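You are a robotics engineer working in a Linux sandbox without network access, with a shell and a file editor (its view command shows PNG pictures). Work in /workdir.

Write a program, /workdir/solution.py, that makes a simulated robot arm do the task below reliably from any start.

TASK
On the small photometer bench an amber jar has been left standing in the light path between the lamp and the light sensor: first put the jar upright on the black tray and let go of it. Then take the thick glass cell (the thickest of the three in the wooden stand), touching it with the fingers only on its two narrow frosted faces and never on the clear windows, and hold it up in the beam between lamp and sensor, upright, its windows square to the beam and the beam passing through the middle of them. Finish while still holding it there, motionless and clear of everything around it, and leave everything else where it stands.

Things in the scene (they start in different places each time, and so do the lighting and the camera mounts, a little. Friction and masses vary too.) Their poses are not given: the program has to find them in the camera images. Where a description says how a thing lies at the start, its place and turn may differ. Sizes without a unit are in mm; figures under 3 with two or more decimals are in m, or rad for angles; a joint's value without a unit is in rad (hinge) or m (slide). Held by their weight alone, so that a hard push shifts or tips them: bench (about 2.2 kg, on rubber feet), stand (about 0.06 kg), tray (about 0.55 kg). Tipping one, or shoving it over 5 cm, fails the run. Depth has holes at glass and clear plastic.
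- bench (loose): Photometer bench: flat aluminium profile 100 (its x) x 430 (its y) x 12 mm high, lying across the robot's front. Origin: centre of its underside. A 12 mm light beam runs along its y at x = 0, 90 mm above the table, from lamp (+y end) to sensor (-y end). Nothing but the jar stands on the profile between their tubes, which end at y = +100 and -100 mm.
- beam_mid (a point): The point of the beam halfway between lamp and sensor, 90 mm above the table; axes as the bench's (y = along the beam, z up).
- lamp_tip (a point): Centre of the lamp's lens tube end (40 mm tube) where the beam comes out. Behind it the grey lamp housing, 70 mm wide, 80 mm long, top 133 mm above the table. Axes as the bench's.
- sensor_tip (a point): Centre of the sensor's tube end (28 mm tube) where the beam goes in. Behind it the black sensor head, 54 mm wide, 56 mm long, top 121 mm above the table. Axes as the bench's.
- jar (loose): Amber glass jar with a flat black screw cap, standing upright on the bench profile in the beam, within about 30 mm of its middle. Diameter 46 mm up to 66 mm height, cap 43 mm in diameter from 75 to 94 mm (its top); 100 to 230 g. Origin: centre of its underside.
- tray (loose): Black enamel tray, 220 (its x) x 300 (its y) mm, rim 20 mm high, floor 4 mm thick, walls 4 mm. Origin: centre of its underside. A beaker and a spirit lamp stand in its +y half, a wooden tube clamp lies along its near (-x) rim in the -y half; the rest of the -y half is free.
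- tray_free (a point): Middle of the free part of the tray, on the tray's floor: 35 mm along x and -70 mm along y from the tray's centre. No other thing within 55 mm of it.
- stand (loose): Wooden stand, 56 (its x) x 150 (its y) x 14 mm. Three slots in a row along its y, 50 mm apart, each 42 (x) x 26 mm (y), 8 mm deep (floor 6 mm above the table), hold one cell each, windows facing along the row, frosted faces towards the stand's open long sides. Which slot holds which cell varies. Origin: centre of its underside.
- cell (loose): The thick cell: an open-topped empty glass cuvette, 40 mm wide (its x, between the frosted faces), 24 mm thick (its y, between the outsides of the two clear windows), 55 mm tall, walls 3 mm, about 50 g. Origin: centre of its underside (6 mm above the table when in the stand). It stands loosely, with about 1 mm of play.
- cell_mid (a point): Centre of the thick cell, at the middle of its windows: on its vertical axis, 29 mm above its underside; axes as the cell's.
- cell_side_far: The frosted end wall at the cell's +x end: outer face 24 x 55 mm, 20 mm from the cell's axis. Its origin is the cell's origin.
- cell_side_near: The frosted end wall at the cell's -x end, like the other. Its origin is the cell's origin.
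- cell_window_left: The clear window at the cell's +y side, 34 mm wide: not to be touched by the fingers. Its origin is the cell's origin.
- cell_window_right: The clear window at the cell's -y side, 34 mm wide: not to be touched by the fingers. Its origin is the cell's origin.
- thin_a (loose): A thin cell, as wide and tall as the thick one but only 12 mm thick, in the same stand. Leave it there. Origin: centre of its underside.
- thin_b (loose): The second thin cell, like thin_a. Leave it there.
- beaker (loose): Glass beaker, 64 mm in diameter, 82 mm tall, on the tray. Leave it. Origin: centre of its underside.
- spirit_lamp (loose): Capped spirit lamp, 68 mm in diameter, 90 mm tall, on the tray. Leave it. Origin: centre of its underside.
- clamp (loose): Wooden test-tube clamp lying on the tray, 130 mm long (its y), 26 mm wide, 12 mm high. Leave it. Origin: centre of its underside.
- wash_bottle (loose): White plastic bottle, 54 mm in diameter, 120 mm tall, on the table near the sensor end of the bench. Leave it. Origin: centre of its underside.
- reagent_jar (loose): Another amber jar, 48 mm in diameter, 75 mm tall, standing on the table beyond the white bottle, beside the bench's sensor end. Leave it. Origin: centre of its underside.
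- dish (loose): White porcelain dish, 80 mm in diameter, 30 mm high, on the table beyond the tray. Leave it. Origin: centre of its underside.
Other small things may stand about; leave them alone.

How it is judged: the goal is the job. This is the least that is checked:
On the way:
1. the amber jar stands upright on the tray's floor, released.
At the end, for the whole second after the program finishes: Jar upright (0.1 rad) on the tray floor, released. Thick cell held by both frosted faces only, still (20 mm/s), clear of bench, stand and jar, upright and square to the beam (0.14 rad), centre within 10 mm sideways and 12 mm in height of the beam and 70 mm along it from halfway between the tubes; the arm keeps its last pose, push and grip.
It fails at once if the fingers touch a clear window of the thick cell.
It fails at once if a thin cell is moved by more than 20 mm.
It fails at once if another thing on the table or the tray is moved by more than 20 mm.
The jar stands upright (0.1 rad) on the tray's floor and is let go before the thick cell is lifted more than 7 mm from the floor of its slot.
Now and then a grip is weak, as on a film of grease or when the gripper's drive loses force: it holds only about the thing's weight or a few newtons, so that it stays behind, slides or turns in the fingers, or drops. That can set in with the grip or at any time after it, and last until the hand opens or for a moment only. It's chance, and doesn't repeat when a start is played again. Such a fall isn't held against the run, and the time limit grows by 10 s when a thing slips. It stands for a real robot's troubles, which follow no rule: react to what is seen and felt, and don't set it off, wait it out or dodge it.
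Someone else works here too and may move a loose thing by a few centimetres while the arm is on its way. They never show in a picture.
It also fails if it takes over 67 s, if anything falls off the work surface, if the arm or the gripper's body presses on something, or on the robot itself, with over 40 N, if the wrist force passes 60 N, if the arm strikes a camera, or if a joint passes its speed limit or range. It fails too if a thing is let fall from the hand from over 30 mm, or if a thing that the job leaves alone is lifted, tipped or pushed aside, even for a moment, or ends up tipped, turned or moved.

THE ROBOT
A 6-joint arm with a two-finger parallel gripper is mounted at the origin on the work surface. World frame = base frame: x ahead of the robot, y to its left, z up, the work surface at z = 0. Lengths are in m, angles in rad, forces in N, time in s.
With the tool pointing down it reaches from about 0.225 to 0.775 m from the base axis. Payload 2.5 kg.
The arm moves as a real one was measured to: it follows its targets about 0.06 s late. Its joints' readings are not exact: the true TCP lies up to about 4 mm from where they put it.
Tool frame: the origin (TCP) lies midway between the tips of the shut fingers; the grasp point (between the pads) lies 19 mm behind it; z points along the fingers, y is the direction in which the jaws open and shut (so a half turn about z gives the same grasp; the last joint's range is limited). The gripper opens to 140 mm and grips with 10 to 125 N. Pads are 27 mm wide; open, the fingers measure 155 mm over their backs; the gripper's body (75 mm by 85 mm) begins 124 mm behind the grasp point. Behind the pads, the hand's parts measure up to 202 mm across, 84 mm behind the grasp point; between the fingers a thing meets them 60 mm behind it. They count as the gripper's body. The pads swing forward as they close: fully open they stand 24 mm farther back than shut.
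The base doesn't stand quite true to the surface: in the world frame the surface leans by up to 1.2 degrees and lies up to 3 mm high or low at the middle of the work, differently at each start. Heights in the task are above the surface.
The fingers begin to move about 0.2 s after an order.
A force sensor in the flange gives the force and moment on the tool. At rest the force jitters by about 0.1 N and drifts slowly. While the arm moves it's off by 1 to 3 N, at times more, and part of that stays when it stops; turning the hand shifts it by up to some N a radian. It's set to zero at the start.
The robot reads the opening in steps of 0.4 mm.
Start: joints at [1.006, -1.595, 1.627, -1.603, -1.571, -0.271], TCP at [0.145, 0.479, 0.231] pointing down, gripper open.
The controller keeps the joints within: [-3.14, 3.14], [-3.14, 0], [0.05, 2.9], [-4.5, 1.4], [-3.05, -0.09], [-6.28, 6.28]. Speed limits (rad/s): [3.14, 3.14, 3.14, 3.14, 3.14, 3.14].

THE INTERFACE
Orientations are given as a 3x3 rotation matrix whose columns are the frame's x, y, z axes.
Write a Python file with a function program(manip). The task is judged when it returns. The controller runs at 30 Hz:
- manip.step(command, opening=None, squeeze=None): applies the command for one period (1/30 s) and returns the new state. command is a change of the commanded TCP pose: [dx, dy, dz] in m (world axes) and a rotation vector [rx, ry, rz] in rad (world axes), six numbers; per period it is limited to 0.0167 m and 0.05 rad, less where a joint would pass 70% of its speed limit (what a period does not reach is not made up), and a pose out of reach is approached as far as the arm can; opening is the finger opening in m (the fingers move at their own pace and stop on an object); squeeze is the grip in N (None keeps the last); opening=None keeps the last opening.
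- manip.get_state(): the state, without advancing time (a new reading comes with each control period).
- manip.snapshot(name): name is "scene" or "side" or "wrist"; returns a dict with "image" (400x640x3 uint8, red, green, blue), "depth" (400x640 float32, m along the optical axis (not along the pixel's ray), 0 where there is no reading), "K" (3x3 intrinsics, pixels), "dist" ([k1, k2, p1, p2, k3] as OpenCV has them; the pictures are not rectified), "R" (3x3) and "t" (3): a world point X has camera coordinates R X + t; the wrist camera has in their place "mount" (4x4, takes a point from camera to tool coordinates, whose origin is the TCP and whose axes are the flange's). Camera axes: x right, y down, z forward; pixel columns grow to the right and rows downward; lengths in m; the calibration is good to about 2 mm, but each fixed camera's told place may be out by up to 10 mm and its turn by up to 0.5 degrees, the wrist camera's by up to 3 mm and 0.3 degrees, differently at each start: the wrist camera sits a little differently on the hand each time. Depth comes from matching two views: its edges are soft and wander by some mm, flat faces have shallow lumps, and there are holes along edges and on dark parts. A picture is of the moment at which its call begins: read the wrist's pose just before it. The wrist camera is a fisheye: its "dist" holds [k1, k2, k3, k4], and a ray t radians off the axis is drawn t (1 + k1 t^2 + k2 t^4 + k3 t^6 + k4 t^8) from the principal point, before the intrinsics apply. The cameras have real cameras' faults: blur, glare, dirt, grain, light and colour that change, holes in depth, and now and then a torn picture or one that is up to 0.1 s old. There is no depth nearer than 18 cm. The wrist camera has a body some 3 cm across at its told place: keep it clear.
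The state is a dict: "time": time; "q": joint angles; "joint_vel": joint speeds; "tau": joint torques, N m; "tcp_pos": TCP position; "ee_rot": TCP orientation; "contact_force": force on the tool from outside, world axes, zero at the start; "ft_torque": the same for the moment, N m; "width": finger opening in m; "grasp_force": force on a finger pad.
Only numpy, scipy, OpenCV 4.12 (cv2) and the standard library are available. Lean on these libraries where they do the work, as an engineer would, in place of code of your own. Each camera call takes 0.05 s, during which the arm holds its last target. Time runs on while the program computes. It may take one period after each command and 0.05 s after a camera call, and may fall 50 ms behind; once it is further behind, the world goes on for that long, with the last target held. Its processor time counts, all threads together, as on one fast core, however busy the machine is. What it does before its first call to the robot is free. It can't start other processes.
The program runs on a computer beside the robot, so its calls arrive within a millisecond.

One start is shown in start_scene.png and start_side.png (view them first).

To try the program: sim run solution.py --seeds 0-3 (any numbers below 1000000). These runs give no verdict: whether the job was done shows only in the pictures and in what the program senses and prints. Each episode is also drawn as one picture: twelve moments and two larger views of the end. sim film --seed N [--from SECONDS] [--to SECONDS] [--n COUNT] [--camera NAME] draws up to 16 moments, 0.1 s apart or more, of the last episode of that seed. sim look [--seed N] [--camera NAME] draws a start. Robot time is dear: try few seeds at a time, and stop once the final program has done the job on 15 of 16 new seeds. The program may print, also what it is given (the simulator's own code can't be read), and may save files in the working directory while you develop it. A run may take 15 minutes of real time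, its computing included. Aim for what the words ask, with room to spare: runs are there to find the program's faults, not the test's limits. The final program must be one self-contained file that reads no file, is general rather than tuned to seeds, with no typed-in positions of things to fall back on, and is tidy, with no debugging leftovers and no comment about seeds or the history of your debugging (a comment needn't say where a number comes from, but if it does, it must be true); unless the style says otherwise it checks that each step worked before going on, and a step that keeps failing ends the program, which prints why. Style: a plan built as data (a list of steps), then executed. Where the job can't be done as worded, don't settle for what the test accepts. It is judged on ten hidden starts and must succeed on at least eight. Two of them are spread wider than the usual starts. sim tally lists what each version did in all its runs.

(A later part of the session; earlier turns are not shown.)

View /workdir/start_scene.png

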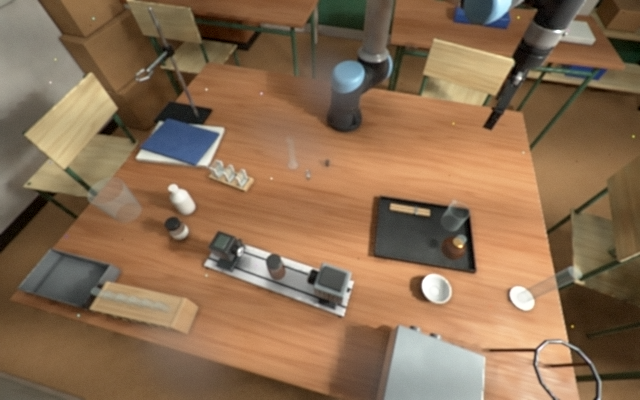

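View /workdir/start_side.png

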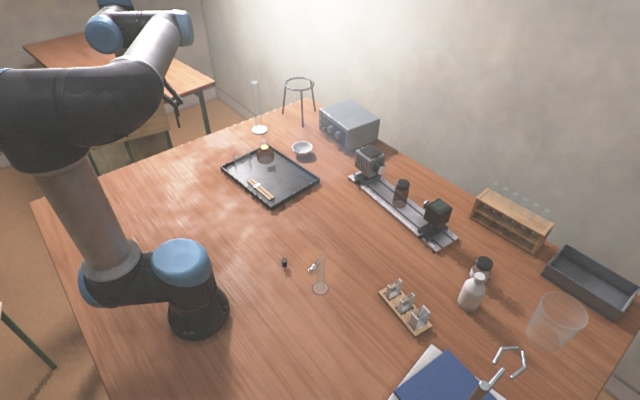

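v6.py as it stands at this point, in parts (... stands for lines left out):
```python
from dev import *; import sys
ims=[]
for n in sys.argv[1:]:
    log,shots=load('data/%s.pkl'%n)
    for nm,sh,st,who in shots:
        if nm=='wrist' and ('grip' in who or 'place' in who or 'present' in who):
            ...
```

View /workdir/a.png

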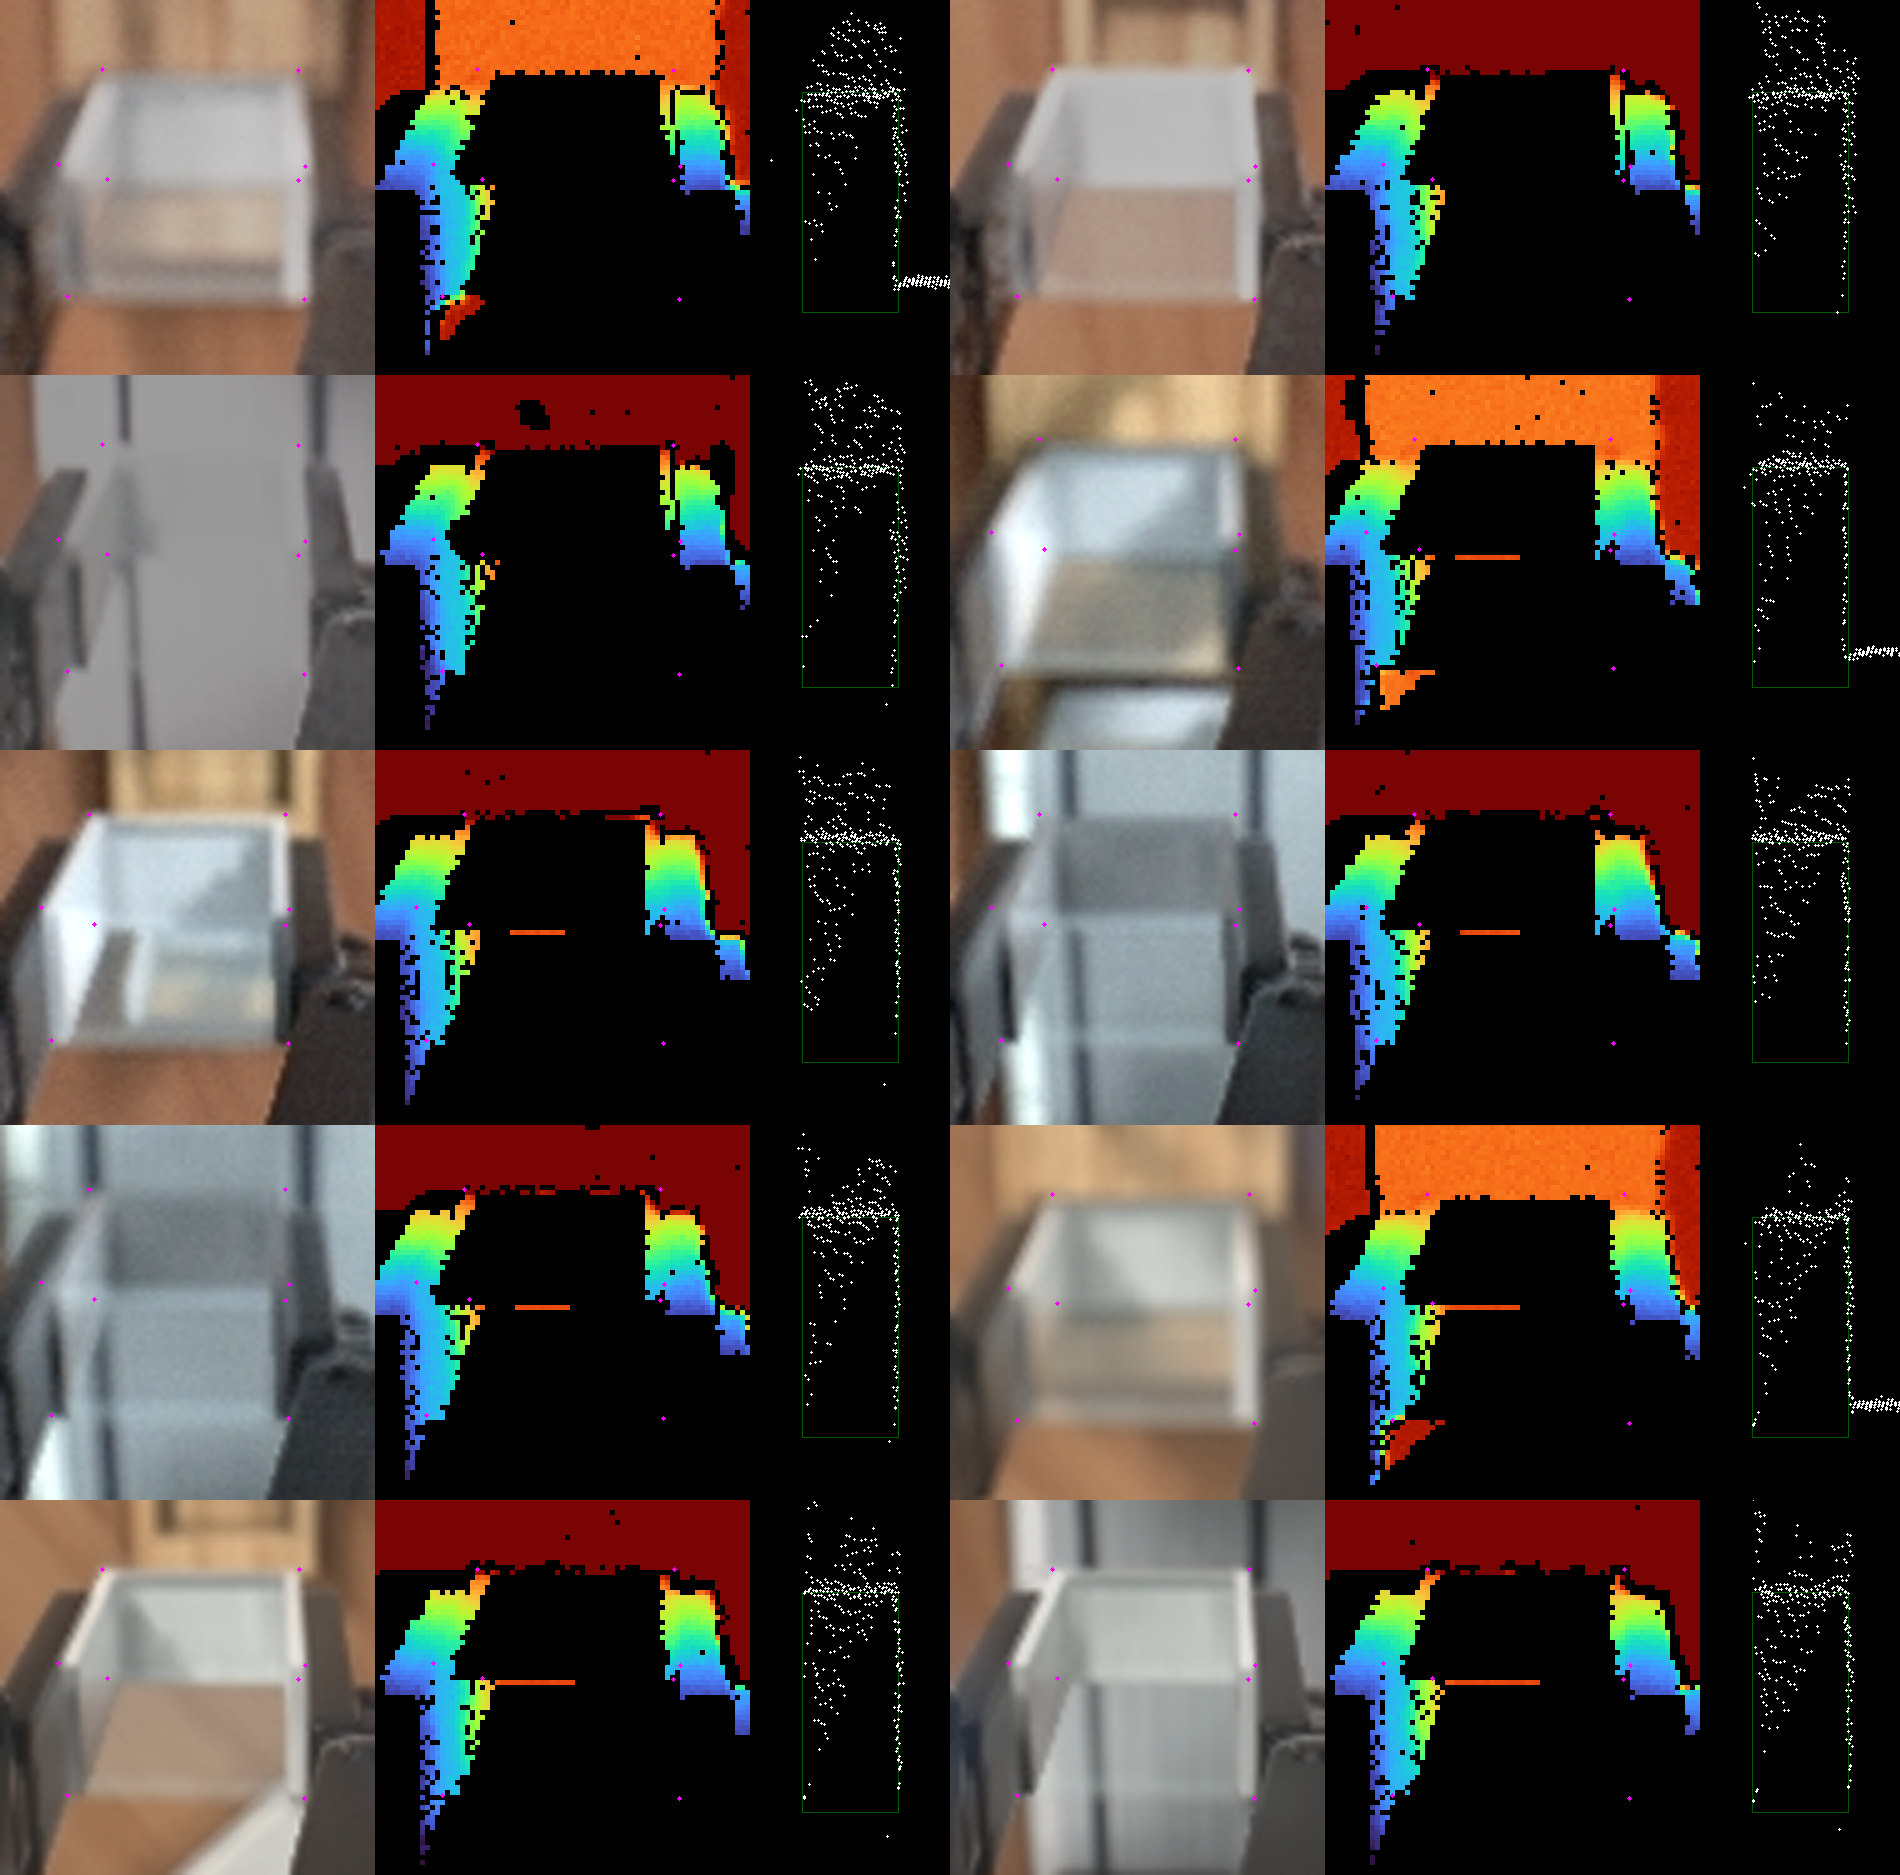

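```bash
cd /workdir; cp solution.py v1_solution.py; python3 - <<'E'
s=open('solution.py').read()
head=s[:s.index('# ---------------------------------------------------------------- finding things')]
head=head[head.index('# ---------------------------------------------------------------- geometry'):]
top='''"""Clear the amber jar out of a photometer's beam, then hold the thick cell in the beam.

The fixed cameras give a rough layout. Each thing is then measured with the wrist camera just before
the hand goes to it, and again while it is held. The job is the list PLAN at the end of the file.
Lengths are in m, angles in rad, forces in N; heights are above the table.
"""
import itertools
from collections import Counter, namedtuple

import cv2
import numpy as np
from scipy import ndimage
from scipy.optimize import minimize
from scipy.spatial.transform import Rotation

cv2.setNumThreads(1)

PERIOD = 1 / 30
TRAVEL_HEIGHT = 0.20
MAX_FAILURES = 4
PAD_FRONT, PAD_THICKNESS = 0.0125, 0.0073       # the pads' outline as the wrist camera sees it
BEAM_HEIGHT = 0.090
TRAY_FLOOR, TRAY_FREE = 0.004, (0.035, -0.070)
SLOT_FLOOR, SLOTS = 0.006, (-0.05, 0.0, 0.05)
CAP_RADIUS = 0.0215
CELL_MID, THIN_CELL = 0.029, 0.012

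# A raised rectangle centred on a thing's y axis, with the heights of the foot and the top of its edge.
Face = namedtuple("Face", "y width length low top")
PROFILE = Face(0.0, 0.100, 0.430, 0.0, 0.012)
LAMP = Face(0.161, 0.070, 0.080, 0.110, 0.128)
SENSOR = Face(-0.150, 0.054, 0.056, 0.100, 0.119)
TRAY = Face(0.0, 0.220, 0.300, 0.0, 0.020)
STAND = Face(0.0, 0.056, 0.150, 0.0, 0.014)

# A thing to carry. hang: height of the TCP above its underside when it is gripped. The rest describes the
# part that gives depth readings in the hand: its span in x, its half length in y and its height.
Load = namedtuple("Load", "name width length height hang opening squeeze opaque_x opaque_y opaque_z")
JAR = Load("jar", 0.046, 0.046, 0.094, 0.044, 0.080, 25.0, (-0.010, 0.004), 0.021, 0.019)
CELL = Load("cell", 0.040, 0.024, 0.055, 0.018, 0.062, 22.0, (-0.0195, -0.013), 0.012, 0.055)


class StepFailed(Exception):
    """A step did not have the effect it should."""


class OutOfHand(StepFailed):
    """The thing to be carried is no longer held."""


def require(condition, why, failure=StepFailed):
    if not condition:
        raise failure(why)


'''
head=head.replace('''DOWN = np''','''def local(frame, points):
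    return transform(np.linalg.inv(frame), points)


def tilt_of(frame):
    return np.arcsin(frame[2, 1])


def patch(face, margin=0.0):
    return lambda x, y: (abs(x) < face.width / 2 + margin) & (abs(y - face.y) < face.length / 2 + margin)


def band(face, inner, outer):
    return lambda x, y: patch(face, outer)(x, y) & ~patch(face, inner)(x, y)


def covers(frame, face, points, margin=0.0):
    return patch(face, margin)(*local(frame, points).T[:2])


DOWN = np''')
head=head.replace("tool=None, mount_error=np.zeros(3)):","tool=None, mount_error=np.zeros(3), tray=None):").replace("self._fit_table()","self._fit_table(tray)").replace("def _fit_table(self):","def _fit_table(self, tray):")
head=head.replace('''axis=1) < 0.3]
''','''axis=1) < 0.35]
        if tray is not None:
            p = p[~covers(tray, TRAY, p, 0.02)]
''')
head=head.replace("front, points, across = PAD_WIDTH / 2, [], []","points, across = [], []").replace("(front, side","(PAD_FRONT, side").replace("(front - PAD_WIDTH * s,","(PAD_FRONT * (1 - 2 * s),")
rest='''# ---------------------------------------------------------------- finding things

# A layer says: on rays through this height, `test` holds over `inside` but not in the rest of `around`.
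Layer = namedtuple("Layer", "height test inside around")
Model = namedtuple("Model", "name radius layers least_score")


def top_layer(face):
    return Layer(face.top, lambda h: abs(h - face.top) < 0.012, patch(face), patch(face, 0.015))


def base_layer(face):
    return Layer(face.top, lambda h: ~(h < face.top / 2), patch(face), patch(face, 0.015))


def ramp(top):
    return lambda h: np.clip(np.nan_to_num(h / top, nan=0.4), 0, 1)


BENCH_MODEL = Model("bench", 0.24, [top_layer(LAMP), top_layer(SENSOR), base_layer(PROFILE)], 0.25)
BENCH_CLOSE_MODEL = Model("bench", 0.15, [
    Layer(PROFILE.top, ramp(PROFILE.top), lambda x, y: (abs(x) < 0.05) & (abs(y) < 0.1),
          lambda x, y: (abs(x) < 0.07) & (abs(y) < 0.1)),
    Layer(BEAM_HEIGHT, lambda h: ~(h < 0.06), lambda x, y: (abs(x) < 0.02) & (abs(y - 0.12) < 0.02),
          lambda x, y: (abs(x) < 0.02) & (abs(y - 0.105) < 0.035))], 0.4)
TRAY_MODEL = Model("tray", 0.22, [
    Layer(0.015, ramp(0.014), band(TRAY, -0.008, 0.004), band(TRAY, -0.02, 0.02))], 0.15)
STAND_MODEL = Model("stand", 0.11, [
    base_layer(STAND),
    Layer(0.035, lambda h: ~(h < 0.02) & ~(h > 0.065),
          lambda x, y: (abs(x) < CELL.width / 2) & np.any([abs(y - slot) < 0.01 for slot in SLOTS], 0),
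          patch(STAND, 0.02))], 0.35)


def cap_model(support):
    top = support + JAR.height
    return Model("jar's cap", 0.03, [Layer(top, lambda h: abs(h - top) < 0.009,
                                           lambda x, y: np.hypot(x, y) < CAP_RADIUS,
                                           lambda x, y: np.hypot(x, y) < 0.03)], 0.5)


def cell_rim(support):
    return Face(0.0, CELL.width, CELL.length, support + 0.025, support + CELL.height)


def cell_model(support):
    rim = cell_rim(support)
    return Model("thick cell", 0.04, [
        Layer(rim.top, lambda h: ~(h < rim.low) & ~(h > rim.top + 0.015), patch(rim), patch(rim, 0.008)),
        Layer(rim.top, lambda h: abs(h - rim.top) < 0.015,
              lambda x, y: patch(rim)(x, y) & (abs(x) > 0.016), patch(rim, 0.008))], 0.4)


def search(views, model, xs, ys, yaws, allowed=None):
    """Template matching of a model on a top-down grid; returns (x, y, yaw)."""
    grid = np.meshgrid(xs, ys, indexing="ij")
    barred = ~allowed(*grid) if allowed else np.zeros(grid[0].shape, bool)
    step = xs[1] - xs[0]
    half = int(model.radius / step)
    u, v = np.mgrid[-half:half + 1, -half:half + 1] * step
    evidence = [np.mean([layer.test(view.seen_height(*grid, layer.height)) for view in views], 0).astype(np.float32)
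                for layer in model.layers]
    best_score, best = -np.inf, None
    for yaw in yaws:
        x, y = np.cos(yaw) * u + np.sin(yaw) * v, np.cos(yaw) * v - np.sin(yaw) * u
        score = -1.0 * barred
        for seen, layer in zip(evidence, model.layers):
            inside = layer.inside(x, y)
            around = layer.around(x, y) & ~inside
            kernel = (inside / inside.sum() - around / around.sum()).astype(np.float32)
            score += cv2.filter2D(seen, -1, kernel, borderType=cv2.BORDER_CONSTANT) / len(evidence)
        i = np.unravel_index(score.argmax(), score.shape)
        if score[i] > best_score:
            best_score, best = score[i], np.array([grid[0][i], grid[1][i], yaw])
    print("   ", model.name, round(float(best_score), 2), best.round(3))  #DEV
    require(best_score > model.least_score, f"the {model.name} is not to be seen")
    return best


def search_table(views, model):
    place = search(views, model, np.arange(0.05, 0.95, 0.005), np.arange(-0.7, 0.8, 0.005),
                   np.radians(np.arange(-85, 90, 5)))
    return views[0].frame(*place)


def search_near(view, model, frame, reach=0.07, turns=range(-21, 22, 3), step=0.003, avoid=()):
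    """The same within reach of a frame, at some turns (degrees) from it, away from the frames to avoid."""
    def allowed(x, y):
        away = [np.hypot(x - other[0, 3], y - other[1, 3]) > 0.016 for other in avoid]
        return np.all([np.hypot(x - frame[0, 3], y - frame[1, 3]) < reach, *away], 0)

    span = np.arange(-model.radius - reach, model.radius + reach, step)
    return search([view], model, frame[0, 3] + span, frame[1, 3] + span, yaw_of(frame) + np.radians(turns), allowed)


def outline(face):
    """Points along a face's edge: rows of x, y, outward normal, foot and top of the step."""
    rows = []
    for sign in (-1, 1):
        rows += [(sign * face.width / 2, face.y + t, sign, 0, face.low, face.top)
                 for t in np.linspace(-0.48, 0.48, int(face.length / 0.003)) * face.length]
        rows += [(t, face.y + sign * face.length / 2, 0, sign, face.low, face.top)
                 for t in np.linspace(-0.48, 0.48, int(face.width / 0.003)) * face.width]
    return np.array(rows)


def circle(radius, low, top):
    angles = np.linspace(0, 2 * np.pi, 48, endpoint=False)
    return np.array([(radius * np.cos(a), radius * np.sin(a), np.cos(a), np.sin(a), low, top) for a in angles])


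def fit_outline(view, edge, place, glass=False):
    """Settles an outline on the steps in depth and colour; returns the thing's frame."""
    height, low, top = np.nan_to_num(view.height, nan=edge[0, 5] if glass else 0.0), edge[:, 4], edge[:, 5]
    offsets = np.array([-3, -2, -1, 1, 2, 3])[:, None, None] / 1000
    unit = np.array([0.001, 0.001, 0.001 / abs(edge[:, :2]).max()])

    def lay(x, y, yaw):
        rot = np.array([[np.cos(yaw), np.sin(yaw)], [-np.sin(yaw), np.cos(yaw)]])
        return edge[:, :2] @ rot + (x, y), edge[:, 2:4] @ rot

    spots, normals = lay(*place)
    faces_camera = ((view.eye[:2] - spots) * normals).sum(1) > 0
    level = np.where(faces_camera, (low + top) / 2, top)

    def cost(change):
        spots, normals = lay(*place + unit * change)
        points, across = view.above(*spots.T, level), np.c_[normals, 0 * level]
        raised = np.clip((view.sample(height, points + offsets * across, smooth=True) - low) / (top - low), 0, 1)
        return raised[3:].mean() - raised[:3].mean() - view.contrast(points, 0.001 * across).mean()

    change, value = polish(cost, min(itertools.product((-3, 0, 3), (-3, 0, 3), (-6, -3, 0, 3, 6)), key=cost), 2.0)
    print("    fit", round(-value, 2), (1000 * (place + unit * change)).round(1))  #DEV
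    require(-value > 0.4, "an outline is unclear")
    return view.frame(*place + unit * change)


def find_bench(view, near):
    rails = outline(PROFILE)
    edge = np.vstack([rails[abs(rails[:, 1]) < 0.1], outline(LAMP)])
    return fit_outline(view, edge, search_near(view, BENCH_CLOSE_MODEL, near))


def find_tray(view, near):
    return view.frame(*search_near(view, TRAY_MODEL, near))


def find_stand(view, near):
    return fit_outline(view, outline(STAND), search_near(view, STAND_MODEL, near))


def find_jar(view, near, support, reach):
    """The frame on the table under an upright jar, turned like `near`."""
    top = support + JAR.height
    place = search_near(view, cap_model(support), near, reach, turns=[0], step=0.002)
    cap = fit_outline(view, circle(CAP_RADIUS, top - 0.02, top), place)
    return view.frame(*cap[:2, 3], yaw_of(near))


def find_loose_cell(view, near, support, reach, avoid):
    """The frame on the table under the thick cell where it stands upright outside its slot."""
    place = search_near(view, cell_model(support), pose(*near[:3, 3]), reach, range(-90, 90, 6), 0.002, avoid)
    return fit_outline(view, outline(cell_rim(support)), place, glass=True)


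def silhouette(view, frame, width, length, height):
    corners = list(itertools.product((-width / 2, width / 2), (-length / 2, length / 2), (0, height)))
    hull = cv2.convexHull(view.project(transform(frame, corners)))
    mask = np.zeros(view.depth.shape, np.uint8)
    return cv2.fillConvexPoly(mask, np.round(16 * hull).astype(np.int32), 1, shift=4).astype(bool)


def slot_cover(view, stand):
    """For each slot, how much glass there is where a thick cell would be and a thin one would not."""
    glass = ~(view.height < STAND.top + 0.006)
    cover = []
    for y in SLOTS:
        slot = stand @ pose(0, y, SLOT_FLOOR)
        thick = silhouette(view, slot, CELL.width - 0.01, CELL.length - 0.002, CELL.height)
        thin = silhouette(view, slot, CELL.width, THIN_CELL + 0.004, CELL.height)
        cover.append(glass[thick & ~thin].mean())
    print("    cover", np.round(cover, 2))  #DEV
    return np.array(cover)


def has_moved(before, after, frame):
    """Whether, around a frame, either wrist view shows a surface where the other sees empty space."""
    count = 0
    for a, b in ((before, after), (after, before)):
        points = np.nan_to_num(a.points)
        close = (np.linalg.norm(points[..., :2] - frame[:2, 3], axis=-1) < 0.1) & (a.height < 0.07)
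        gone = close & (b.sample(b.height, points, outside=np.nan) < a.height - 0.007)
        count += ndimage.binary_opening(gone, np.ones((4, 4))).sum()
    print("    moved px", count)  #DEV
    return count > 40


def measure_hold(view, load, expected):
    """A thing's frame relative to the tool, from its side profile between the fingers.

    Between parallel pads it can slide and swing in one plane only. Two cues fix that: the depth of its top
    and its camera-side face, and the edge of the hole that its glass leaves in the depth picture.
    """
    hand = view.tool @ pose(rot=DOWN)
    points = local(hand, view.points[150:320, 240:380].reshape(-1, 3))
    x, y, z = points.T
    points = points[(x > load.opaque_x[0]) & (x < load.opaque_x[1]) & (abs(y) < 0.04) & (abs(z - 0.015) < 0.045)]
    y, z = points[::1 + len(points) // 250, 1:].T
    ahead = np.arange(-0.01, 0.06, 0.0005)
    strip = np.stack(np.broadcast_arrays(np.linspace(-0.006, 0.006, 9)[:, None], ahead, -load.hang), -1)
    solid = (view.sample(view.depth, transform(hand, strip)) > 0).mean(0)
    edge = ahead[np.argmin(np.cumsum(solid - 0.4))]
    eye = local(hand, view.eye)

    def fit(top_y, top_z, tilt):
        cos, sin = np.cos(tilt), np.sin(tilt)
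        dy, dz = y - top_y[..., None], z - top_z[..., None]
        along, down = dy * cos + dz * sin, dy * sin - dz * cos
        to_top = np.maximum(abs(along) - load.opaque_y, 0) ** 2 + down ** 2
        to_face = (along - load.opaque_y) ** 2 + (down - np.clip(down, 0, load.opaque_z)) ** 2
        on_surface = np.exp(-np.minimum(to_top, to_face) / (2 * 0.0015 ** 2)).sum(-1) / max(len(y), 100)
        foot_y = top_y + load.length / 2 * cos + load.height * sin
        foot_z = top_z + load.length / 2 * sin - load.height * cos
        foot_seen = eye[1] + (foot_y - eye[1]) * (eye[2] + load.hang) / (eye[2] - foot_z)
        return on_surface + 0.15 * np.exp(-(foot_seen - edge) ** 2 / (2 * 0.002 ** 2))

    prior = np.r_[transform(expected, (0, 0, load.height))[1:], tilt_of(expected)]
    unit = np.array([0.001, 0.001, 0.025])

    def cost(change):
        change = [np.asarray(c, float) for c in change]
        return 0.002 * sum(abs(c) for c in change) - fit(*(p + u * c for p, u, c in zip(prior, unit, change)))

    shifts = np.mgrid[-12:13:2, -load.height * 1000 + load.hang * 1000:7:2].reshape(2, -1)
    tilts = np.arange(-20, 21, 2)
    costs = np.array([cost((*shifts, tilt)) for tilt in tilts])
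    i, j = np.unravel_index(costs.argmin(), costs.shape)
    change, value = polish(cost, (*shifts[:, j], tilts[i]))
    top_y, top_z, tilt = prior + unit * change
    print("    hold", len(y), round(-value, 2), "edge", round(edge * 1000, 1), np.round([top_y * 1000, (top_z - load.height + load.hang) * 1000, tilt], 2))  #DEV
    require(-value > 0.1, f"the {load.name} is not to be seen between the fingers")
    return pose(0, top_y, top_z, turn("x", tilt)) @ pose(z=-load.height)


# ---------------------------------------------------------------- routes

class Terrain:
    """Top-down map of how high things stand. Space counts as free only where a camera sees through it."""

    STEP = 0.01
    X, Y = np.meshgrid(np.arange(-0.1, 0.95, STEP), np.arange(-0.7, 0.8, STEP), indexing="ij")

    def __init__(self, views):
        heights = [cv2.medianBlur(np.nan_to_num(view.height, nan=1.0), 3) for view in views]
        self.top = np.full(self.X.shape, TRAY.top)
        solid = np.ones(self.X.shape, bool)
        for z in np.arange(0.03, 0.17, 0.015):
            for view, height in zip(views, heights):
                solid &= view.sample(height, view.above(self.X, self.Y, z), outside=1.0) > z - 0.01
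            self.top[solid] = z + 0.015
            solid = ndimage.binary_dilation(solid)

    def cap(self, frame, face, margin, height):
        """Lowers the map over a face to a height that is known."""
        inside = covers(frame, face, np.c_[self.X.ravel(), self.Y.ravel(), 0 * self.X.ravel()], margin)
        np.minimum(self.top, height, out=self.top, where=inside.reshape(self.top.shape))

    def highest_within(self, radius):
        size = 2 * round(radius / self.STEP) + 1
        return cv2.dilate(self.top, cv2.getStructuringElement(cv2.MORPH_ELLIPSE, (size, size)))

    def route(self, start, goal, hang, lowest):
        """A short, low way with one bend, round things rather than over them: rows of x, y and TCP height."""
        under_load, under_hand = self.highest_within(0.06), self.highest_within(0.10)
        needed = np.maximum(np.maximum(under_load + hang + 0.015, under_hand - 0.06), lowest)
        reach = np.hypot(self.X, self.Y)
        toll = needed + 0.3 * under_load + 1.0 * ((reach < 0.26) | (reach > 0.77))
        bends = np.c_[self.X[::2, ::2].ravel(), self.Y[::2, ::2].ravel()]
        share = np.linspace(0, 1, 40)[:, None, None]
        legs = np.array([start + share * (bends - start), bends + share * (goal - bends)])
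        cells = tuple(np.moveaxis(np.round((legs - (self.X[0, 0], self.Y[0, 0])) / self.STEP).astype(int), -1, 0))
        lengths = np.linalg.norm(legs[:, -1] - legs[:, 0], axis=-1)
        best = np.argmin(((toll[cells].mean(1) - 0.9 * lowest) * lengths).sum(0))
        way, heights = legs[:, :, best].reshape(-1, 2), needed[cells][:, :, best].ravel()
        run = np.r_[0, np.cumsum(np.linalg.norm(np.diff(way, axis=0), axis=1))]
        heights = (heights - 0.5 * np.maximum(abs(run - run[:, None]) - 0.015, 0)).max(1)
        stations = np.linspace(0, run[-1], 2 + int(run[-1] / 0.03))
        return np.transpose([np.interp(stations, run, column) for column in (*way.T, heights)])


# ---------------------------------------------------------------- the robot

class Robot:
    def __init__(self, manip):
        self.manip = manip
        self.state = manip.get_state()
        self.target = self.tool
        self.load = None
        self.mount_errors = []

    @property
    def tool(self):
        return pose(*self.state["tcp_pos"], self.state["ee_rot"])

    def step(self, target=None, opening=None, squeeze=None):
        """One control period. Raises OutOfHand as soon as the fingers close past the thing they held."""
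        target = self.target if target is None else target
        spin = Rotation.from_matrix(target[:3, :3] @ self.target[:3, :3].T).as_rotvec()
        self.state = self.manip.step(np.r_[target[:3, 3] - self.target[:3, 3], spin], opening, squeeze)
        self.target = target
        if self.load and self.state["width"] < self.load.width - 0.0075:
            name, self.load = self.load.name, None
            raise OutOfHand(f"the {name} has slipped out of the fingers")

    def wait(self, seconds):
        for _ in range(round(seconds / PERIOD)):
            self.step()

    def path(self, goals, speed):
        """Poses, one a period, along straight lines with the start, the bends and the end smoothed."""
        base = Rotation.from_matrix(self.target[:3, :3])
        knots = np.array([np.r_[g[:3, 3], (Rotation.from_matrix(g[:3, :3]) * base.inv()).as_rotvec()]
                          for g in (self.target, *goals)])
        legs = np.diff(knots, axis=0)
        seconds = np.maximum(np.linalg.norm(legs[:, :3], axis=1) / speed, np.linalg.norm(legs[:, 3:], axis=1) / 1.1)
        times = np.r_[0, np.cumsum(seconds + 1e-6)]
        ticks = np.arange(-4, times[-1] / PERIOD + 6) * PERIOD
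        rows = np.transpose([np.interp(ticks, times, column) for column in knots.T])
        window = np.hanning(13)[1:-1]
        rows = ndimage.convolve1d(rows, window / window.sum(), axis=0, mode="nearest")
        return [pose(*row[:3], (Rotation.from_rotvec(row[3:]) * base).as_matrix()) for row in rows]

    def follow(self, targets, most_force, opening=None):
        """Goes through the poses, but stops where something pushes back; tells whether it got to the end."""
        zero = self.state["contact_force"]
        for target in targets:
            self.step(target, opening)
            if np.linalg.norm(self.state["contact_force"] - zero) > most_force:
                self.step(self.tool)
                return False
        return True

    def move(self, *goals, speed=0.35, opening=None):
        if not self.follow(self.path(goals, speed), 14.0, opening):
            self.follow(self.path([pose(z=0.01) @ self.target], 0.1), np.inf)
            raise StepFailed("the hand has run into something")

    def press_down(self, goal):
        return not self.follow(self.path([goal], 0.015), 4.0)

    def grip(self, load):
        for opening in np.arange(load.width + 0.010, load.width - 0.011, -0.0015):
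            self.step(opening=opening, squeeze=load.squeeze)
        self.wait(0.3)
        require(abs(self.state["width"] - load.width) < 0.005, f"the fingers have not closed on the {load.name}")
        require(self.grips_firmly(load), f"the grip on the {load.name} is weak")
        self.load = load

    def grips_firmly(self, load):
        return self.state["grasp_force"] > 0.5 * load.squeeze

    def release(self, load):
        self.load = None
        if self.state["width"] < load.opening - 0.005:
            self.step(opening=load.opening)
            self.wait(0.5)
        require(self.state["width"] > load.opening - 0.005, "the hand has not opened")

    def look(self, tray, calibrate=False):
        """A wrist view, once the arm has come to rest."""
        self.wait(0.2)
        shot = self.manip.snapshot("wrist")
        if calibrate:
            self.mount_errors.append(measure_mount_error(View(shot, self.tool), self.state["width"]))
            print("    mount", self.mount_errors[-1] * 1000)  #DEV
        return View(shot, self.tool, np.median(self.mount_errors, axis=0), tray)

    def look_around(self):
        return [View(self.manip.snapshot(name)) for name in ("scene", "side")]


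# ---------------------------------------------------------------- the steps

class Job:
    """What is known of the scene, and the actions of the plan. Things' frames lie on the table under them."""

    def __init__(self, manip):
        self.robot = Robot(manip)
        self.bench = self.tray = self.stand = self.terrain = None
        self.slot = None            # the thick cell's place along the stand
        self.thing = None           # where the thing to be carried was last known to be
        self.support = 0.0          # height of what it stands on
        self.hold = None            # its frame relative to the hand
        self.last_view = None

    def look(self, calibrate=False):
        return self.robot.look(self.tray, calibrate)

    def support_under(self, frame):
        for base, face, height in ((self.bench, PROFILE, PROFILE.top), (self.stand, STAND, STAND.top),
                                   (self.tray, TRAY, TRAY_FLOOR)):
            if covers(base, face, frame[:3, 3]):
                return height
        return 0.0

    def travel(self, goal, load):
        """Takes the empty hand up, across and down to a pose, opened for a thing."""
        robot = self.robot
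        robot.release(load)
        lifted = [g.copy() for g in (robot.target, goal)]
        for g in lifted:
            g[2, 3] = max(g[2, 3], TRAVEL_HEIGHT)
        robot.move(*lifted, goal, opening=load.opening)

    def take(self, load):
        """Lowers the open hand round the thing below it, makes sure that it is there, and grips it."""
        robot = self.robot
        robot.move(tool_at(self.thing, 0, 0, self.support + load.height + 0.019),
                   tool_at(self.thing, 0, 0, self.support + load.hang), speed=0.12)
        self.hold = measure_hold(self.look(), load, pose(z=-load.hang))
        require(abs(transform(self.hold, (0, 0, load.hang))[1]) < 0.008, f"the {load.name} is beside the pads")
        robot.grip(load)
        robot.move(tool_at(self.thing, 0, 0, self.support + load.hang + 0.012), speed=0.05)

    def check_hold(self, load):
        view = self.look()
        self.hold = measure_hold(view, load, self.hold)
        return view

    def carry(self, load, goal):
        """Carries the thing to above a frame, high enough to clear low things even if it slides."""
        robot = self.robot
        lowest = TRAY.top + load.height + 0.005
        start = self.thing if distance(self.thing, robot.target) < 0.005 else self.under_hand()
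        robot.move(tool_at(start, 0, 0, max(lowest, local(start, robot.target[:3, 3])[2])), speed=0.12)
        self.check_hold(load)
        way = self.terrain.route(start[:2, 3], goal[:2, 3], -self.hold[2, 3], lowest)
        print("    route", (way[:, 2] * 1000).round(), way[len(way) // 2].round(2))  #DEV
        spin = Rotation.from_matrix(goal[:3, :3] @ start[:3, :3].T).as_rotvec()
        poses = [pose(x, y, z + start[2, 3] + share * (goal[2, 3] - start[2, 3]),
                      Rotation.from_rotvec(share * spin).as_matrix() @ start[:3, :3] @ DOWN)
                 for (x, y, z), share in zip(way, np.linspace(0, 1, len(way)))]
        robot.move(*poses, speed=0.18)

    def under_hand(self):
        hand = self.robot.tool @ pose(rot=DOWN)
        return self.last_view.frame(*hand[:2, 3], yaw_of(hand))

    def tool_for(self, frame):
        """The tool pose that puts the held thing's own frame there."""
        return frame @ np.linalg.inv(self.hold) @ pose(rot=DOWN)

    def set_down(self, load, spot):
        robot = self.robot
        robot.move(self.tool_for(spot @ pose(z=0.02)), speed=0.1)
        self.check_hold(load)
        robot.move(self.tool_for(spot @ pose(z=0.005)), speed=0.05)
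        require(robot.press_down(self.tool_for(spot @ pose(z=-0.012))), f"nothing is felt under the {load.name}")
        print("    touch", local(spot, (robot.tool @ pose(rot=DOWN) @ self.hold)[:3, 3]) * 1000)  #DEV
        robot.release(load)

    def note_loss(self):
        self.thing = self.under_hand()

    def survey(self):
        views = self.robot.look_around()
        self.bench, self.tray, self.stand = (search_table(views, m) for m in (BENCH_MODEL, TRAY_MODEL, STAND_MODEL))

    def locate_bench(self):
        self.travel(tool_at(self.bench, 0, -0.04, TRAVEL_HEIGHT), JAR)
        self.last_view = self.look(calibrate=True)
        self.bench = self.thing = find_bench(self.last_view, self.bench)

    def locate_jar(self):
        lookout = tool_at(self.thing, 0, -0.04, TRAVEL_HEIGHT)
        if distance(lookout, self.robot.target) > 0.03 or self.robot.target[2, 3] < TRAVEL_HEIGHT - 0.02:
            self.travel(lookout, JAR)
        self.last_view = self.look(calibrate=True)
        self.thing = find_jar(self.last_view, self.thing, self.support_under(self.thing), 0.12)
        self.support = self.support_under(self.thing)
        self.terrain = Terrain([self.last_view, *self.robot.look_around()])

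    def grip_jar(self):
        self.robot.move(tool_at(self.thing, 0, -0.025, 0.135))
        self.terrain.cap(self.thing, Face(0, JAR.width, JAR.length, 0, 0), 0.022, TRAY.top)
        self.thing = find_jar(self.look(calibrate=True), self.thing, self.support, 0.06)
        self.take(JAR)

    def carry_jar(self):
        self.carry(JAR, self.tray @ pose(*TRAY_FREE))

    def place_jar(self):
        self.tray = find_tray(self.check_hold(JAR), self.tray)
        self.set_down(JAR, self.tray @ pose(*TRAY_FREE, TRAY_FLOOR))

    def check_jar(self):
        self.thing = self.tray @ pose(*TRAY_FREE)
        self.travel(tool_at(self.thing, 0, -0.03, TRAVEL_HEIGHT), JAR)
        view = self.look()
        self.tray = find_tray(view, self.tray)
        self.thing = find_jar(view, self.thing, TRAY_FLOOR, 0.06)
        cap = (np.linalg.norm(view.points[..., :2] - self.thing[:2, 3], axis=-1) < 0.017) & (view.height > 0.08)
        slope = np.linalg.lstsq(np.c_[view.points[cap][:, :2], np.ones(cap.sum())], view.height[cap], rcond=None)[0]
        print("    cap slope", slope[:2], np.median(view.height[cap]), local(self.tray, self.thing[:3, 3]))  #DEV
        require(np.hypot(*slope[:2]) < 0.15, "the jar leans")
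        require(covers(self.tray, TRAY, self.thing[:3, 3], -JAR.width / 2), "the jar is not on the tray's floor")

    def locate_stand(self):
        self.travel(tool_at(self.stand, 0, -0.07, 0.185), CELL)
        self.last_view = self.look(calibrate=True)
        self.stand = find_stand(self.last_view, self.stand)
        cover = slot_cover(self.last_view, self.stand)
        require(np.diff(np.sort(cover))[-1] > 0.3, "no cell looks thicker than the others")
        self.slot = SLOTS[cover.argmax()]
        self.thing = self.stand @ pose(y=self.slot)

    def locate_cell(self):
        """Finds the thick cell in its slot or, after a slip, where it has come to stand."""
        lookout = tool_at(self.thing, 0, -0.07, 0.185)
        if distance(lookout, self.robot.target) > 0.07 or self.robot.target[2, 3] < 0.17:
            self.travel(lookout, CELL)
        view = self.last_view = self.look(calibrate=True)
        self.terrain = Terrain([view, *self.robot.look_around()])
        in_slot = False
        if distance(self.thing, self.stand) < 0.1:
            self.stand = find_stand(view, self.stand)
            in_slot = slot_cover(view, self.stand)[SLOTS.index(self.slot)] > 0.6
        if in_slot:
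            self.thing, self.support = self.stand @ pose(y=self.slot), SLOT_FLOOR
        else:
            thin_cells = [self.stand @ pose(y=y) for y in SLOTS if y != self.slot]
            self.thing = find_loose_cell(view, self.thing, self.support_under(self.thing), 0.1, thin_cells)
            self.support = self.support_under(self.thing)
            self.robot.move(tool_at(self.thing, 0.017, -0.079, 0.16))
            self.last_view = self.look()
            self.thing = find_loose_cell(self.last_view, self.thing, self.support, 0.02, thin_cells)
            self.terrain.cap(self.thing, cell_rim(0), 0.025, TRAY.top)
        self.terrain.cap(self.stand, STAND, 0.02, SLOT_FLOOR + CELL.height)

    def grip_cell(self):
        self.robot.move(tool_at(self.thing, 0, 0, 0.16), tool_at(self.thing, 0, 0, self.support + CELL.height + 0.019))
        require(not has_moved(self.last_view, self.look(), self.thing), "something has been moved")
        self.take(CELL)

    def carry_cell(self):
        self.carry(CELL, self.bench)

    def present_cell(self):
        """Holds the cell in the beam. If the grip has given way, stands it on the bench to grip it afresh."""
        robot = self.robot
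        self.bench = find_bench(self.check_hold(CELL), self.bench)
        goal = self.bench @ pose(z=BEAM_HEIGHT - CELL_MID)
        if self.cell_sits_well():
            robot.move(tool_at(goal, 0, 0, -self.hold[2, 3]), speed=0.1)
            self.check_hold(CELL)
        if not self.cell_sits_well():
            self.set_down(CELL, self.bench @ pose(z=PROFILE.top))
            raise OutOfHand("the cell had shifted in the fingers and was put down")

    def cell_sits_well(self):
        return (self.robot.grips_firmly(CELL) and abs(tilt_of(self.hold)) < 0.07
                and abs(self.hold[2, 3] + CELL.hang) < 0.008)

    def check_cell(self):
        view = self.check_hold(CELL)
        cell = np.linalg.inv(find_bench(view, self.bench)) @ self.robot.tool @ pose(rot=DOWN) @ self.hold
        across, along, height = transform(cell, (0, 0, CELL_MID))
        skew = Rotation.from_matrix(cell[:3, :3]).magnitude()
        print("    final", np.round([across * 1000, along * 1000, height * 1000, skew], 3))  #DEV
        require(self.cell_sits_well(), "the cell has shifted in the fingers")
        require(abs(across) < 0.004 and abs(along) < 0.03 and abs(height - BEAM_HEIGHT) < 0.005 and skew < 0.08,
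                "the cell is off the beam")


# ---------------------------------------------------------------- the plan

# Each step checks its own result. `retry` is where the plan goes on if the step fails,
# `fetch` where it goes on if the thing being carried is no longer in the hand.
Step = namedtuple("Step", "action retry fetch", defaults=[None])
PLAN = [
    Step(Job.survey, retry=Job.survey),
    Step(Job.locate_bench, retry=Job.locate_bench),
    Step(Job.locate_jar, retry=Job.locate_jar),
    Step(Job.grip_jar, retry=Job.locate_jar, fetch=Job.locate_jar),
    Step(Job.carry_jar, retry=Job.carry_jar, fetch=Job.locate_jar),
    Step(Job.place_jar, retry=Job.place_jar, fetch=Job.locate_jar),
    Step(Job.check_jar, retry=Job.locate_jar),
    Step(Job.locate_stand, retry=Job.locate_stand),
    Step(Job.locate_cell, retry=Job.locate_cell),
    Step(Job.grip_cell, retry=Job.locate_cell, fetch=Job.locate_cell),
    Step(Job.carry_cell, retry=Job.carry_cell, fetch=Job.locate_cell),
    Step(Job.present_cell, retry=Job.present_cell, fetch=Job.locate_cell),
    Step(Job.check_cell, retry=Job.present_cell, fetch=Job.locate_cell),
]


def program(manip):
    job = Job(manip)
    actions = [step.action for step in PLAN]
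    failures = Counter()
    index = 0
    while index < len(PLAN):
        step = PLAN[index]
        name = step.action.__name__
        print(round(job.robot.state["time"], 1), name)  #DEV
        try:
            step.action(job)
            index += 1
        except StepFailed as why:
            failures[name] += 1
            print(f"{job.robot.state['time']:.1f} s, {name}: {why}")
            if failures[name] >= MAX_FAILURES:
                print(f"Giving up: {name} keeps failing.")
                return
            if isinstance(why, OutOfHand):
                job.note_loss()
            index = actions.index(step.fetch if isinstance(why, OutOfHand) else step.retry)
    print("Done: the jar is on the tray and the thick cell is held in the beam.")
'''
open('solution.py','w').write(top+head+rest)
E
cat > v8.py <<'E'
from dev import *; import solution as S,time
for n,me,b in [('r632882',[-.0031,.0019,0],(.548,-.075,-.164)),('r259087',[-.0019,-.0008,0],(.576,.138,.173)),('r838275',[-.0029,.0019,0],(.664,.038,-.144)),('r754745',[-.0014,0,0],(.584,.05,.04))]:
    log,shots=load('data/%s.pkl'%n);print(n);last=None
    for nm,sh,st,who in shots:
        if nm!='wrist':continue
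        T=S.pose(*st['tcp_pos'],st['ee_rot']);v=S.View(sh,T,np.array(me));t=time.time()
        try:
          print(who,round(st['width'],3),round(T[2,3],3))
          if 'jar' in who and (st['width']<.05 or T[2,3]<.08): S.measure_hold(v,S.JAR,S.pose(z=-.044))
          if 'cell' in who and (st['width']<.05 or T[2,3]<.05): S.measure_hold(v,S.CELL,S.pose(z=-.018))
          if who in('locate_jar/look','present_cell/look'): S.find_bench(v,v.frame(b[0]+.03,b[1]-.02,b[2]+.1))
          if who=='grip_cell/look' and T[2,3]>.07: S.has_moved(last,v,T);v2=S.View(sh,S.pose(y=.01)@T,np.array(me));S.has_moved(last,v2,T)
          if 'locate_cell' in who: last=v
        except S.StepFailed as e: print('   FAIL',e)
        if time.time()-t>.01: print('      %.2fs'%(time.time()-t))
E
python3 v8.py | grep -v '^locate_cell'
```

```text
r632882
locate_jar/look 0.08 0.211
    bench 0.87 [ 0.547 -0.078 -0.169]
    fit 0.89 [ 547.8  -75.8 -164.1]
      0.22s
locate_jar/look 0.08 0.211
    bench 0.88 [ 0.547 -0.075 -0.169]
    fit 0.85 [ 547.7  -75.8 -164. ]
      0.16s
grip_jar/look 0.08 0.14
grip_jar/look 0.08 0.061
    hold 233 1.05 edge 18.0 [-3.39 -0.32 -0.02]
      0.05s
grip_jar/look 0.044 0.062
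    hold 209 1.06 edge 18.0 [-3.35 -0.62 -0.02]
      0.05s
place_jar/carry/look 0.044 0.095
    hold 210 1.04 edge 18.0 [-3.46 -0.81 -0.02]
      0.05s
place_jar/look 0.044 0.095
    hold 210 1.06 edge 18.0 [-3.19 -0.8  -0.02]
      0.05s
place_jar/look 0.044 0.069
    hold 209 1.04 edge 18.0 [-3.19 -0.8  -0.02]
      0.05s
place_jar/look 0.075 0.193
grip_cell/look 0.068 0.083
    moved px 32
    moved px 385
      0.49s
grip_cell/look 0.068 0.027
    hold 162 0.52 edge 9.5 [-0.25 -1.03 -0.03]
      0.04s
grip_cell/look 0.039 0.027
    hold 219 0.47 edge 11.0 [ 0.21 -0.22 -0.02]
      0.05s
present_cell/carry/look 0.039 0.113
    hold 156 0.57 edge 11.0 [-0.   -0.65 -0.02]
      0.04s
present_cell/look 0.039 0.113
    hold 149 0.6 edge 11.0 [ 0.58 -0.63 -0.03]
    bench 0.77 [ 0.55  -0.075 -0.116]
    fit 0.82 [ 549.4  -68.6 -174.5]
      0.26s
r259087
locate_jar/look 0.08 0.189
    bench 0.87 [0.575 0.129 0.168]
    fit 0.94 [577.  132.  174.5]
      0.20s
locate_jar/look 0.08 0.189
    bench 0.88 [0.575 0.129 0.168]
    fit 0.94 [577.  131.1 173.4]
      0.27s
grip_jar/look 0.08 0.134
grip_jar/look 0.08 0.055
    hold 207 1.06 edge 19.0 [-2.62  1.08 -0.01]
      0.06s
grip_jar/look 0.044 0.055
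    hold 249 1.06 edge 19.0 [-2.83  0.65 -0.01]
      0.08s
place_jar/carry/look 0.044 0.088
    hold 190 1.04 edge 19.0 [-2.57  0.56 -0.01]
      0.06s
place_jar/look 0.044 0.088
    hold 194 1.07 edge 19.0 [-2.51  0.79 -0.01]
      0.05s
place_jar/look 0.044 0.061
    hold 237 1.06 edge 19.0 [-2.56  0.72 -0.01]
      0.08s
place_jar/look 0.075 0.186
grip_cell/look 0.068 0.081
    moved px 0
    moved px 521
      0.33s
grip_cell/look 0.068 0.025
    hold 170 0.49 edge 10.5 [ 0.2   0.53 -0.02]
      0.04s
grip_cell/look 0.039 0.025
    hold 188 0.47 edge 10.5 [-0.58  0.72 -0.01]
      0.04s
present_cell/carry/look 0.039 0.121
    hold 142 0.62 edge 12.5 [-0.36  0.92  0.02]
      0.04s
present_cell/look 0.039 0.121
    hold 141 0.63 edge 12.5 [-0.87  1.14  0.03]
    bench 0.75 [0.575 0.132 0.168]
    fit 0.86 [577.3 134.8 177.3]
      0.24s
present_cell/look 0.039 0.078
    hold 135 0.65 edge 10.5 [-0.06  0.89 -0.02]
    bench 0.71 [0.575 0.132 0.168]
    fit 0.81 [577.4 133.6 173.2]
      0.19s
r838275
locate_jar/look 0.08 0.196
    bench 0.86 [ 0.663  0.032 -0.149]
    fit 0.89 [ 663.3   32.3 -145. ]
      0.20s
locate_jar/look 0.08 0.196
    bench 0.87 [ 0.663  0.032 -0.149]
    fit 0.88 [ 663.2   31.6 -139.4]
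      0.17s
grip_jar/look 0.08 0.136
grip_jar/look 0.08 0.058
    hold 238 1.07 edge 18.0 [-3.13  0.45 -0.02]
      0.06s
grip_jar/look 0.044 0.058
    hold 213 1.07 edge 19.0 [-3.05  0.07 -0.01]
      0.07s
place_jar/carry/look 0.044 0.08
    hold 213 1.06 edge 19.0 [-3.26  0.03 -0.01]
      0.05s
place_jar/look 0.044 0.08
    hold 213 1.06 edge 19.0 [-3.38  0.09 -0.01]
      0.05s
place_jar/look 0.044 0.06
    hold 212 1.06 edge 19.0 [-2.95  0.08 -0.01]
      0.06s
place_jar/look 0.075 0.184
grip_cell/look 0.068 0.075
    moved px 0
    moved px 432
      0.21s
grip_cell/look 0.068 0.019
    hold 235 0.33 edge 10.5 [ 0.01 -2.08 -0.03]
      0.05s
grip_cell/look 0.039 0.019
    hold 186 0.46 edge 10.5 [ 0.11  0.13 -0.02]
      0.04s
present_cell/carry/look 0.039 0.154
    hold 140 0.61 edge 12.5 [-0.24  0.32  0.01]
      0.05s
present_cell/look 0.039 0.154
    hold 133 0.57 edge 10.5 [ 0.21  0.29 -0.02]
    bench 0.77 [ 0.663  0.035 -0.149]
    fit 0.8 [ 663.4   37.6 -145.5]
      0.26s
present_cell/look 0.039 0.081
    hold 127 0.66 edge 11.5 [ 0.35  0.13 -0.01]
    bench 0.75 [ 0.666  0.032 -0.096]
    fit 0.73 [ 664.2   37.  -133.7]
      0.20s
r754745
locate_jar/look 0.08 0.198
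    bench 0.88 [0.583 0.047 0.035]
    fit 0.93 [584.3  49.4  37.9]
      0.21s
locate_jar/look 0.08 0.198
    bench 0.89 [0.583 0.047 0.035]
    fit 0.94 [584.1  49.4  40.4]
      0.23s
grip_jar/look 0.08 0.136
grip_jar/look 0.08 0.057
    hold 241 1.07 edge 20.0 [-2.29  1.13 -0.  ]
      0.08s
grip_jar/look 0.044 0.058
    hold 216 1.06 edge 18.5 [-2.44  0.84 -0.02]
      0.07s
place_jar/carry/look 0.044 0.091
    hold 217 1.06 edge 18.5 [-2.48  0.77 -0.02]
      0.07s
place_jar/look 0.044 0.091
    hold 216 1.05 edge 18.5 [-2.53  0.86 -0.02]
      0.08s
place_jar/look 0.044 0.057
    hold 214 1.05 edge 18.5 [-2.56  0.88 -0.02]
      0.07s
place_jar/look 0.075 0.182
grip_cell/look 0.068 0.076
    moved px 0
    moved px 440
      0.24s
```

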